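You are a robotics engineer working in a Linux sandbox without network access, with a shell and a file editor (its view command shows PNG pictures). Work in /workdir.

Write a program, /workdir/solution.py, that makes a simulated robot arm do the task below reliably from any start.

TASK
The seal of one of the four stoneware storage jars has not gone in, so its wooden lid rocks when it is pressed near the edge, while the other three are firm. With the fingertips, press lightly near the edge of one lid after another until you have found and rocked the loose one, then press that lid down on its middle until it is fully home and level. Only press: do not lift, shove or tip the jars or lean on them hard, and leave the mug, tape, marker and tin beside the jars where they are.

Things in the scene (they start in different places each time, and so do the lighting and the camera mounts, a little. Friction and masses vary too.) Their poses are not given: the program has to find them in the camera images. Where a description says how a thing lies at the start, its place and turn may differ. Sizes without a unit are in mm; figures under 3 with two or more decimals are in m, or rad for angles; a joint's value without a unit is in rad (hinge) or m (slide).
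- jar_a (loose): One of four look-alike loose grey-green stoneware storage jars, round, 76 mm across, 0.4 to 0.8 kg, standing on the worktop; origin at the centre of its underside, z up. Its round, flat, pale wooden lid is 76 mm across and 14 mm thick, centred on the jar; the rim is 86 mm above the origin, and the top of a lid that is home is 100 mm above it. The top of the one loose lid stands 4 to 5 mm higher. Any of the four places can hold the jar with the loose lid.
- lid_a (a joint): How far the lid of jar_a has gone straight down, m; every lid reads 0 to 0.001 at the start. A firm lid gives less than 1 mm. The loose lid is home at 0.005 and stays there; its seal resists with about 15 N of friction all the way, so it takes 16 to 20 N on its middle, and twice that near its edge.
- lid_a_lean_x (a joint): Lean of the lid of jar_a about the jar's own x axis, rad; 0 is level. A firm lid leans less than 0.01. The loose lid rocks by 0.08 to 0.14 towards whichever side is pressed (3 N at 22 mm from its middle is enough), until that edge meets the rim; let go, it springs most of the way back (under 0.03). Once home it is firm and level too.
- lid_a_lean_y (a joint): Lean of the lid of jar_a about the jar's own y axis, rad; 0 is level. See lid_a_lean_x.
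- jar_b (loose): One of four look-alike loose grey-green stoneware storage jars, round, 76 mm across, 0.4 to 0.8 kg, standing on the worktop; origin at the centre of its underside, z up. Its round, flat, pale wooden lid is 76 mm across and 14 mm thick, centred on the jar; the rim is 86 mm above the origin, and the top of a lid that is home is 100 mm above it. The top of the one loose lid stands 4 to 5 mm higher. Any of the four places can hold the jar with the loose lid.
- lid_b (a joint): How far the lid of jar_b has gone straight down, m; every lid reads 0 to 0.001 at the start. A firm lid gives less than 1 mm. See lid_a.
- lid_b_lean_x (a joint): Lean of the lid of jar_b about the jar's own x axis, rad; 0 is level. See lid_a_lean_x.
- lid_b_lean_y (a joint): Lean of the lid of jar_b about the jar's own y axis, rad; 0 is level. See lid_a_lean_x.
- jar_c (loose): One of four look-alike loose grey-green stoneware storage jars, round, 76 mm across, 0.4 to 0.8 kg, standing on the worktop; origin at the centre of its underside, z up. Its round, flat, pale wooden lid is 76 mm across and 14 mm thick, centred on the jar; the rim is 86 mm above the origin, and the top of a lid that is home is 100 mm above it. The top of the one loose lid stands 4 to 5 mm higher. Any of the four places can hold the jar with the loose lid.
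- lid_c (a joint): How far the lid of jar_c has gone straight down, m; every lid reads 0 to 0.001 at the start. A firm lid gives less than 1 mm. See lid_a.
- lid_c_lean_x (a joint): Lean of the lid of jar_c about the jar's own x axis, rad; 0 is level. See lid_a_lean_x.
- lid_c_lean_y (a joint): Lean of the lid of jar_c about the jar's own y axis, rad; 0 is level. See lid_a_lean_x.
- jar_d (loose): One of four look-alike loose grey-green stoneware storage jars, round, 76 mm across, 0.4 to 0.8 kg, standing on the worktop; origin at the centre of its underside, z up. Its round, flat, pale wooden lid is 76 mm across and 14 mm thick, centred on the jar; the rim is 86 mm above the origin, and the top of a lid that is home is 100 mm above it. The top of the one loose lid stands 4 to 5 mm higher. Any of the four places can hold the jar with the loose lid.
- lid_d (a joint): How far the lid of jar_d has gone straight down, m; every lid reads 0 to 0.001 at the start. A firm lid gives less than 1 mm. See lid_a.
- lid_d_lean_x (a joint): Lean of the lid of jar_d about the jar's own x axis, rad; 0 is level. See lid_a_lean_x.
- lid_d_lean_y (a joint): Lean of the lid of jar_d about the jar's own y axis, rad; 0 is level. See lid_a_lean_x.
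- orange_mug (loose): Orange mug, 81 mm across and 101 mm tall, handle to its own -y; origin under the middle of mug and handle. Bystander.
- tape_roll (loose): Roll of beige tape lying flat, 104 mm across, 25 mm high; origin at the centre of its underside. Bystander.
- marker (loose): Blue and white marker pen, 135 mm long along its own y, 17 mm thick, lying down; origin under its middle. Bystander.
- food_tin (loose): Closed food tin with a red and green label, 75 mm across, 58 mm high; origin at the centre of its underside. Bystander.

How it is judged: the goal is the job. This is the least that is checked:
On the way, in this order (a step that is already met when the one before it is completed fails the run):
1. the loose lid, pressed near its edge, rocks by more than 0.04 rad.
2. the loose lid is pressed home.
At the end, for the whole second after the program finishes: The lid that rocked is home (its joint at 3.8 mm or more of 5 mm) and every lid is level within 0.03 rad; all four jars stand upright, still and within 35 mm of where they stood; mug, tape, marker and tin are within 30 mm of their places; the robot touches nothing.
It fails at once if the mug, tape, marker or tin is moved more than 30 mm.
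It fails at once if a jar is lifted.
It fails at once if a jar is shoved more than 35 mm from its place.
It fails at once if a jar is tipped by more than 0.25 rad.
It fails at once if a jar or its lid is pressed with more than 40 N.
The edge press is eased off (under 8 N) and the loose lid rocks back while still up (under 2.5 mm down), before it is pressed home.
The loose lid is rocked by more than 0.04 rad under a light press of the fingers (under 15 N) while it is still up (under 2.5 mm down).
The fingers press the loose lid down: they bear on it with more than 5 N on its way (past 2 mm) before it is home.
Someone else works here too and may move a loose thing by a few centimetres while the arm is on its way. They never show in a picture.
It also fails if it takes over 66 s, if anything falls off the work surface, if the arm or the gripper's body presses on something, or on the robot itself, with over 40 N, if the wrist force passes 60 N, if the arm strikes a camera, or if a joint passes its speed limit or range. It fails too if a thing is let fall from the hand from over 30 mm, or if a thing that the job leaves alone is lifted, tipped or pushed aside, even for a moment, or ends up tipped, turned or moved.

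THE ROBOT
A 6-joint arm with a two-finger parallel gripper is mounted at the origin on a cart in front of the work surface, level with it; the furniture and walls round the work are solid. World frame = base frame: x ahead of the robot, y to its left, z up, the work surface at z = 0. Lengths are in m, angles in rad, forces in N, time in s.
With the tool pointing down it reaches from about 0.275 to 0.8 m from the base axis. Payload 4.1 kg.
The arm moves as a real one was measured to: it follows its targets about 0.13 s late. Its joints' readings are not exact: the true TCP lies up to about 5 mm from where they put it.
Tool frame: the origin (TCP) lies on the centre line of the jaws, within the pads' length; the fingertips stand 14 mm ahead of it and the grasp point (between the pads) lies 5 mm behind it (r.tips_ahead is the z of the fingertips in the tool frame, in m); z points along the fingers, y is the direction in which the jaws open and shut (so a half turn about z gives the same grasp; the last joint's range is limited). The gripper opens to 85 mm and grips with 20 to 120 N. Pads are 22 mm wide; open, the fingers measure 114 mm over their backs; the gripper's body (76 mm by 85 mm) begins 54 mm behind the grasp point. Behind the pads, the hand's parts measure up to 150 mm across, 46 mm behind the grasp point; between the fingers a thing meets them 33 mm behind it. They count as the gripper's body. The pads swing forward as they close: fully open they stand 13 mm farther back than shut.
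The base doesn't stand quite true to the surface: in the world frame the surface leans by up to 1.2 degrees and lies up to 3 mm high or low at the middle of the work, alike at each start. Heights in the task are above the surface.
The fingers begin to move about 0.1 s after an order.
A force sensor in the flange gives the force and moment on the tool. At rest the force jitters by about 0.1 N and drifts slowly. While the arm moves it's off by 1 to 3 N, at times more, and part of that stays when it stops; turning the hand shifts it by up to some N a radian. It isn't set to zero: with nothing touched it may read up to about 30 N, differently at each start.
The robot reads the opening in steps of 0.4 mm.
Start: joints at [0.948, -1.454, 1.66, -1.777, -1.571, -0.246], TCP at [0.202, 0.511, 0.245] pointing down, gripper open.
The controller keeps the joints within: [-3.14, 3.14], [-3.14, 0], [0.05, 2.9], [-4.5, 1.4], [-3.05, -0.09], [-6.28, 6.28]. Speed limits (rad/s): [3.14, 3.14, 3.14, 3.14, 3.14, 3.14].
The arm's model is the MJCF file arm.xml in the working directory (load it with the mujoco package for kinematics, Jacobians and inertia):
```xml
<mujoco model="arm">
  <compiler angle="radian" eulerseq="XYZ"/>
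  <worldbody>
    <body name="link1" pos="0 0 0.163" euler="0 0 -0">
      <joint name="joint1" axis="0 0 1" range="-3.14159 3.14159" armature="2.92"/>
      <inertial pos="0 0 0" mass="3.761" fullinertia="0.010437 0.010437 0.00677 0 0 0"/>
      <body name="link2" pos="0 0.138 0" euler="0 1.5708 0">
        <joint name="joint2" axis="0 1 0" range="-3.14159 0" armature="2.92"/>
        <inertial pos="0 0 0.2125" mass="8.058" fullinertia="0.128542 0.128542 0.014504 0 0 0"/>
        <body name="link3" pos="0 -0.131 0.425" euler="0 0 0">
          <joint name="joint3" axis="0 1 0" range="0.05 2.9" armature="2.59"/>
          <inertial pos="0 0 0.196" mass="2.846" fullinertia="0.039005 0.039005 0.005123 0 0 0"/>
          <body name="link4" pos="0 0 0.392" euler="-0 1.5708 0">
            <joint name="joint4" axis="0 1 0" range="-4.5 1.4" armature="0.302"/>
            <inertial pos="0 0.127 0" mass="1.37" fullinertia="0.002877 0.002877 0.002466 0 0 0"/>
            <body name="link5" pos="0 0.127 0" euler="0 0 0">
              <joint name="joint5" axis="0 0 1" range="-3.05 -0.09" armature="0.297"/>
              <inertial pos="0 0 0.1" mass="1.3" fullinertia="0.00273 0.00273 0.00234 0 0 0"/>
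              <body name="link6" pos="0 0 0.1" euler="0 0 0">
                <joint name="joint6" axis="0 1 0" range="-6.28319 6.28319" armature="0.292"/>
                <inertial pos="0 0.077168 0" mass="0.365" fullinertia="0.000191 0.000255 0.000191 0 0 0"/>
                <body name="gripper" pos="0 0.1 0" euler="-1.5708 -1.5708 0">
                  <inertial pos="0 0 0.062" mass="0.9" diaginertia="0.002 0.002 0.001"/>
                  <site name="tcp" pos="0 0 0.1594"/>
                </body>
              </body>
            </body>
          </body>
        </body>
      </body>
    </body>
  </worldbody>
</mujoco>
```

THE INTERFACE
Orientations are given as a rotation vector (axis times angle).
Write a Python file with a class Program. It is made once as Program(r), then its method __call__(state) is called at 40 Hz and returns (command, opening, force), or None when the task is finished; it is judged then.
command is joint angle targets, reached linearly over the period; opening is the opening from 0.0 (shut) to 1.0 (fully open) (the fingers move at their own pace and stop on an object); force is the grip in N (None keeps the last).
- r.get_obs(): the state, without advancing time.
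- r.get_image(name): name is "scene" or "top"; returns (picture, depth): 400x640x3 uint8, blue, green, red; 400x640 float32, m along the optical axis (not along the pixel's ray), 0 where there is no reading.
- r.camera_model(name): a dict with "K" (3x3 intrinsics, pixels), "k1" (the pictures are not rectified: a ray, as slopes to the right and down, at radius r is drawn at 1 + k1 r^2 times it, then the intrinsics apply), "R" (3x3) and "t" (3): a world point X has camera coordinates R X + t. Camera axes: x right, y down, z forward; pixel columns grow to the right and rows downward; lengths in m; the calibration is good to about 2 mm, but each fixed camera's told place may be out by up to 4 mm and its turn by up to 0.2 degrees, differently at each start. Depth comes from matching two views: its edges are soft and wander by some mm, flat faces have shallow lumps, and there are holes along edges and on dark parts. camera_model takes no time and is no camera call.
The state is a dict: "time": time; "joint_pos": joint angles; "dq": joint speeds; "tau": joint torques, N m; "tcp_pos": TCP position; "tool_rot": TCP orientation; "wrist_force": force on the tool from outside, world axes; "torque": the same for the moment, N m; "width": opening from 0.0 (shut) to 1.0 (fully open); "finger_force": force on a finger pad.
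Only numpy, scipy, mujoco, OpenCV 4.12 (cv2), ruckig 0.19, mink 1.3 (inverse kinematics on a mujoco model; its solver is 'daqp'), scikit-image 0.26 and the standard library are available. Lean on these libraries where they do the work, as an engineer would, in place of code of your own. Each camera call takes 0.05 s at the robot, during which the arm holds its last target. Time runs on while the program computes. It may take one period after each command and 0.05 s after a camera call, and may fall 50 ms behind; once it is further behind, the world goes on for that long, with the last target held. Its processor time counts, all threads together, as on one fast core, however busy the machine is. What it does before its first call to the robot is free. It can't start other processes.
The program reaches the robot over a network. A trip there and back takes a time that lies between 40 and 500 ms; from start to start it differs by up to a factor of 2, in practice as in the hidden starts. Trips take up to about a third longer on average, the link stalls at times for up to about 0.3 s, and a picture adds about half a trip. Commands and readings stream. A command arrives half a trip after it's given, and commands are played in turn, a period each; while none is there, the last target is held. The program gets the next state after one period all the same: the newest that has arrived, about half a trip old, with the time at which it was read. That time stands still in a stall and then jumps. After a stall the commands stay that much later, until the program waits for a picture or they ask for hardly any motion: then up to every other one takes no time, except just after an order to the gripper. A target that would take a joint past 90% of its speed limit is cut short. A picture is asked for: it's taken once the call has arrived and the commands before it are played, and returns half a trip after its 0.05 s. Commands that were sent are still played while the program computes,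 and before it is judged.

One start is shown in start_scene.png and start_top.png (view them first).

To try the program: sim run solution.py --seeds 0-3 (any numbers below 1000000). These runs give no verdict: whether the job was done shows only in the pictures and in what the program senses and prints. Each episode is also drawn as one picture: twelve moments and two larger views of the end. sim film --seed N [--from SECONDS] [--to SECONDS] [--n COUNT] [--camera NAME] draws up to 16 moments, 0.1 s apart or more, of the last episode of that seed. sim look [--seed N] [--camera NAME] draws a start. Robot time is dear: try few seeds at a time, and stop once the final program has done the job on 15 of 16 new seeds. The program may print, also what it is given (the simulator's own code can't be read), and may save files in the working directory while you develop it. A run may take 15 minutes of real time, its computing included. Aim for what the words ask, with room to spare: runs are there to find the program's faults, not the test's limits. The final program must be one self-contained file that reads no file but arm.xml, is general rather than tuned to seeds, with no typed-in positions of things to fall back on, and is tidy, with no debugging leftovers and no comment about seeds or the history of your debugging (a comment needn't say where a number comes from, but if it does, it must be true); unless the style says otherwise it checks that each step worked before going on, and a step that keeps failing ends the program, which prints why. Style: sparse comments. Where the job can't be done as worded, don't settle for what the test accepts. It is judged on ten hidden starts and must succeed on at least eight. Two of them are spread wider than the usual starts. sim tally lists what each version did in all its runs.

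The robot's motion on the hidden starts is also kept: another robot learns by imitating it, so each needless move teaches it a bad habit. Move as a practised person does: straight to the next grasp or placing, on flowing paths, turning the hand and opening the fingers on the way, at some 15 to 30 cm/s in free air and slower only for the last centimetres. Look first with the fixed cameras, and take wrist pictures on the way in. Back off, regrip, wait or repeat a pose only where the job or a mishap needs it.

View /workdir/start_scene.png

View /workdir/start_top.png

```bash
cd /workdir; ls -la; sim --help; nproc
```

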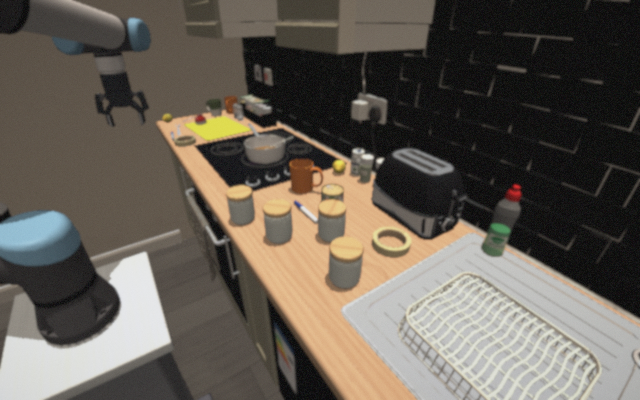

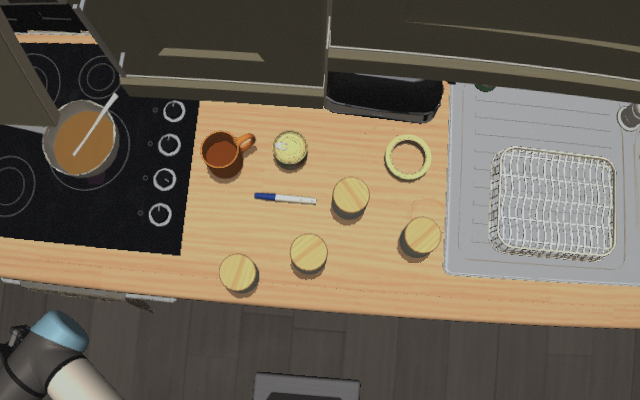

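```text
total 788
drwxr-xr-x  3 agent agent   4096 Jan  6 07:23 .
drwxr-xr-x 23 root  root    4096 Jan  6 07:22 ..
-rw-r--r--  1 agent agent   1908 Jan  1  1970 arm.xml
drwxr-xr-x  2 agent agent   4096 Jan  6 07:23 pics
-rw-r--r--  1 agent agent 429339 Jan  1  1970 start_scene.png
-rw-r--r--  1 agent agent 358302 Jan  1  1970 start_top.png
usage: sim [-h] {run,look,film,tally} ...

positional arguments:
  {run,look,film,tally}

options:
  -h, --help            show this help message and exit
4
```

```bash
cd /workdir; sim run --help; sim look --help; sim film --help; mkdir -p dev; cat > dev/grab.py <<'E'
import numpy as np, pickle, time, os
class Program:
    def __init__(s,r):
        s.r=r; d={}
        d['obs']=r.get_obs(); print(d['obs'], r.tips_ahead, [a for a in dir(r) if not a.startswith('_')])
        for n in ('top','scene'):
            d[n+'_cam']=r.camera_model(n)
            d[n]=[]
            for i in range(3):
                d[n].append(r.get_image(n)); print(n, r.get_obs()['time'])
        print(d['top_cam'],d['scene_cam'])
        k=0
        while os.path.exists(f'/workdir/dev/g{k}.pkl'): k+=1
        pickle.dump(d,open(f'/workdir/dev/g{k}.pkl','wb'))
    def __call__(s,st): return None
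E
sim run dev/grab.py --seeds 0-3; ls dev pics
```

```text
usage: sim run [-h] [--seeds SEEDS] [--film] program

positional arguments:
  program

options:
  -h, --help     show this help message and exit
  --seeds SEEDS
  --film
usage: sim look [-h] [--seed SEED] [--camera CAMERA]

options:
  -h, --help       show this help message and exit
  --seed SEED
  --camera CAMERA
usage: sim film [-h] [--seed SEED] [--from START] [--to STOP] [--n N]
                [--camera CAMERA]

options:
  -h, --help       show this help message and exit
  --seed SEED
  --from START
  --to STOP
  --n N
  --camera CAMERA
seed 0: ran (3.34 s)
  peaks (forces smoothed over 0.04 s; joint_speed as a share of its limit): {'wrist_N': 0.02, 'joint_speed': 0.0}
  printed:
    {'time': 0.0, 'joint_pos': array([ 0.947892, -1.4535  ,  1.660008, -1.777296, -1.5708  , -0.246108]), 'dq': array([ 0.00100609, -0.00039607, -0.00180308, -0.00078744, -0.00106744,
           -0.00023165]), 'tau': array([ 3.59532272e-01, -2.86028230e+01, -2.25594336e+01, -2.49837860e+00,
           -1.74251076e-05,  6.63201734e-03]), 'tcp_pos': array([0.20235464, 0.5114    , 0.24530186]), 'tool_rot': array([ 2.59817304e+00,  1.76608652e+00, -1.02993807e-05]), 'wrist_force': array([  7.27459738,  13.97514272, -23.40794012]), 'torque': array([ 0.34633754, -0.431387  , -0.14887379]), 'finger_force': 0.0, 'width': 0.9994730679156908} 0.014 ['Unreachable', 'camera_model', 'get_image', 'get_obs', 'tips_ahead']
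    top 0.2417
    top 0.6
    top 0.9083
    scene 1.2667
    scene 1.5667
    scene 1.9417
    {'K': array([[641.3037028 ,   0.        , 313.57608824],
           [  0.        , 641.3037028 , 199.02667505],
           [  0.        ,   0.        ,   1.        ]]), 'k1': -0.24458352079530088, 'R': array([[-0.0031377 , -0.99996118, -0.00823427],
           [-0.97687938,  0.00482531, -0.21373672],
           [ 0.21376816,  0.00737325, -0.9768566 ]]), 't': array([0.01384763, 0.59929984, 1.26414829])} {'K': array([[302.15437104,   0.        , 316.50273531],
           [  0.        , 302.15437104, 200.94063   ],
           [  0.        ,   0.        ,   1.        ]]), 'k1': -0.05745189255042038, 'R': array([[ 0.84358583, -0.5365404 , -0.0220757 ],
           [-0.28275355, -0.40886407, -0.86768692],
           [ 0.45652313,  0.73821038, -0.49662064]]), 't': array([-0.48936119,  0.22158288,  0.62679197])}
seed 1: ran (3.24 s)
  peaks (forces smoothed over 0.04 s; joint_speed as a share of its limit): {'wrist_N': 0.02, 'joint_speed': 0.0}
  printed:
    {'time': 0.0, 'joint_pos': array([ 0.947904, -1.4535  ,  1.659996, -1.777308, -1.5708  , -0.246096]), 'dq': array([-0.00016505,  0.0004295 , -0.00155329, -0.00015307,  0.00219148,
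            0.00124606]), 'tau': array([ 3.63093516e-01, -2.86243578e+01, -2.25513057e+01, -2.49593975e+00,
            1.81298820e-02,  1.53560913e-02]), 'tcp_pos': array([0.2023527 , 0.51140827, 0.24530886]), 'tool_rot': array([-2.59817666e+00, -1.76608898e+00, -2.51025186e-05]), 'wrist_force': array([  2.0792975 , -13.32764093,  -6.03618153]), 'torque': array([-0.13928044,  0.05720303, -0.15943266]), 'finger_force': 0.0, 'width': 0.9994730679156908} 0.014 ['Unreachable', 'camera_model', 'get_image', 'get_obs', 'tips_ahead']
    top 0.2333
    top 0.5667
    top 0.8917
    scene 1.2167
    scene 1.525
    scene 1.8333
    {'K': array([[641.3037028 ,   0.        , 313.57608824],
           [  0.        , 641.3037028 , 199.02667505],
           [  0.        ,   0.        ,   1.        ]]), 'k1': -0.24458352079530088, 'R': array([[-0.01908962, -0.99980564, -0.004927  ],
           [-0.98167659,  0.0196775 , -0.18953593],
           [ 0.18959605,  0.00121856, -0.98186142]]), 't': array([0.00298117, 0.56970259, 1.27525937])} {'K': array([[302.15437104,   0.        , 316.50273531],
           [  0.        , 302.15437104, 200.94063   ],
           [  0.        ,   0.        ,   1.        ]]), 'k1': -0.05745189255042038, 'R': array([[ 0.84095141, -0.54110525,  0.00241551],
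           [-0.26667896, -0.41833147, -0.86826328],
           [ 0.4708323 ,  0.72952306, -0.49609782]]), 't': array([-0.50705619,  0.22858937,  0.60062297])}
seed 2: ran (3.1 s)
  peaks (forces smoothed over 0.04 s; joint_speed as a share of its limit): {'wrist_N': 0.02, 'joint_speed': 0.0}
  printed:
    {'time': 0.0, 'joint_pos': array([ 0.947904, -1.4535  ,  1.660008, -1.777296, -1.5708  , -0.246096]), 'dq': array([-0.00037624, -0.00062787,  0.00096987,  0.00052845,  0.00137087,
           -0.00147694]), 'tau': array([ 3.59591267e-01, -2.86388338e+01, -2.25600754e+01, -2.49870598e+00,
            1.47271225e-03, -1.17664998e-02]), 'tcp_pos': array([0.2023485 , 0.51140243, 0.24530186]), 'tool_rot': array([ 2.59817304e+00,  1.76608652e+00, -1.02992618e-05]), 'wrist_force': array([ -0.54396215,  -5.07477216, -20.0893202 ]), 'torque': array([ 0.17848791,  0.27217627, -0.07214803]), 'finger_force': 0.0, 'width': 0.9994730679156908} 0.014 ['Unreachable', 'camera_model', 'get_image', 'get_obs', 'tips_ahead']
    top 0.2667
    top 0.55
    top 0.825
    scene 1.1
    scene 1.3917
    scene 1.7167
    {'K': array([[641.3037028 ,   0.        , 313.57608824],
           [  0.        , 641.3037028 , 199.02667505],
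           [  0.        ,   0.        ,   1.        ]]), 'k1': -0.24458352079530088, 'R': array([[-0.02845213, -0.99943828, -0.01770877],
           [-0.9777405 ,  0.03150997, -0.20743828],
           [ 0.20787976,  0.01141252, -0.97808781]]), 't': array([0.01654836, 0.58316791, 1.29359246])} {'K': array([[302.15437104,   0.        , 316.50273531],
           [  0.        , 302.15437104, 200.94063   ],
           [  0.        ,   0.        ,   1.        ]]), 'k1': -0.05745189255042038, 'R': array([[ 0.84596943, -0.5331435 ,  0.00968179],
           [-0.26298768, -0.43295505, -0.86219917],
           [ 0.46386766,  0.72684794, -0.50647691]]), 't': array([-0.50096989,  0.20694698,  0.63175388])}
seed 3: ran (2.8 s)
  peaks (forces smoothed over 0.04 s; joint_speed as a share of its limit): {'wrist_N': 0.02, 'joint_speed': 0.0}
  printed:
    {'time': 0.0, 'joint_pos': array([ 0.947904, -1.4535  ,  1.659996, -1.777296, -1.570788, -0.246096]), 'dq': array([-6.55147953e-04,  9.77137433e-04,  7.82466124e-05,  8.65575172e-04,
            1.01181478e-05, -1.07922955e-03]), 'tau': array([ 3.45846315e-01, -2.86631548e+01, -2.25637752e+01, -2.48028173e+00,
            9.22223898e-03, -2.29198871e-03]), 'tcp_pos': array([0.20234835, 0.51140756, 0.24530766]), 'tool_rot': array([-2.59817075e+00, -1.76608497e+00, -9.22147477e-07]), 'wrist_force': array([ 6.5977829 , -0.01032155,  0.64780635]), 'torque': array([-0.00347878, -0.0863861 , -0.03918284]), 'finger_force': 0.0, 'width': 0.9994730679156908} 0.014 ['Unreachable', 'camera_model', 'get_image', 'get_obs', 'tips_ahead']
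    top 0.1917
    top 0.4083
    top 0.6667
    scene 0.9417
    scene 1.1833
    scene 1.4333
    {'K': array([[641.3037028 ,   0.        , 313.57608824],
           [  0.        , 641.3037028 , 199.02667505],
           [  0.        ,   0.        ,   1.        ]]), 'k1': -0.24458352079530088, 'R': array([[-0.01224213, -0.99980111, -0.01574375],
           [-0.9804194 ,  0.01509657, -0.19634127],
           [ 0.19653989,  0.01303184, -0.98040922]]), 't': array([0.00853832, 0.58267681, 1.29281543])} {'K': array([[302.15437104,   0.        , 316.50273531],
           [  0.        , 302.15437104, 200.94063   ],
           [  0.        ,   0.        ,   1.        ]]), 'k1': -0.05745189255042038, 'R': array([[ 0.86220492, -0.50577581,  0.02816909],
           [-0.22899802, -0.43877184, -0.8689299 ],
           [ 0.45184353,  0.74274498, -0.4941329 ]]), 't': array([-0.49795354,  0.21103182,  0.62772032])}
4 run
dev:
g0.pkl
g1.pkl
g2.pkl
g3.pkl
grab.py

pics:
```

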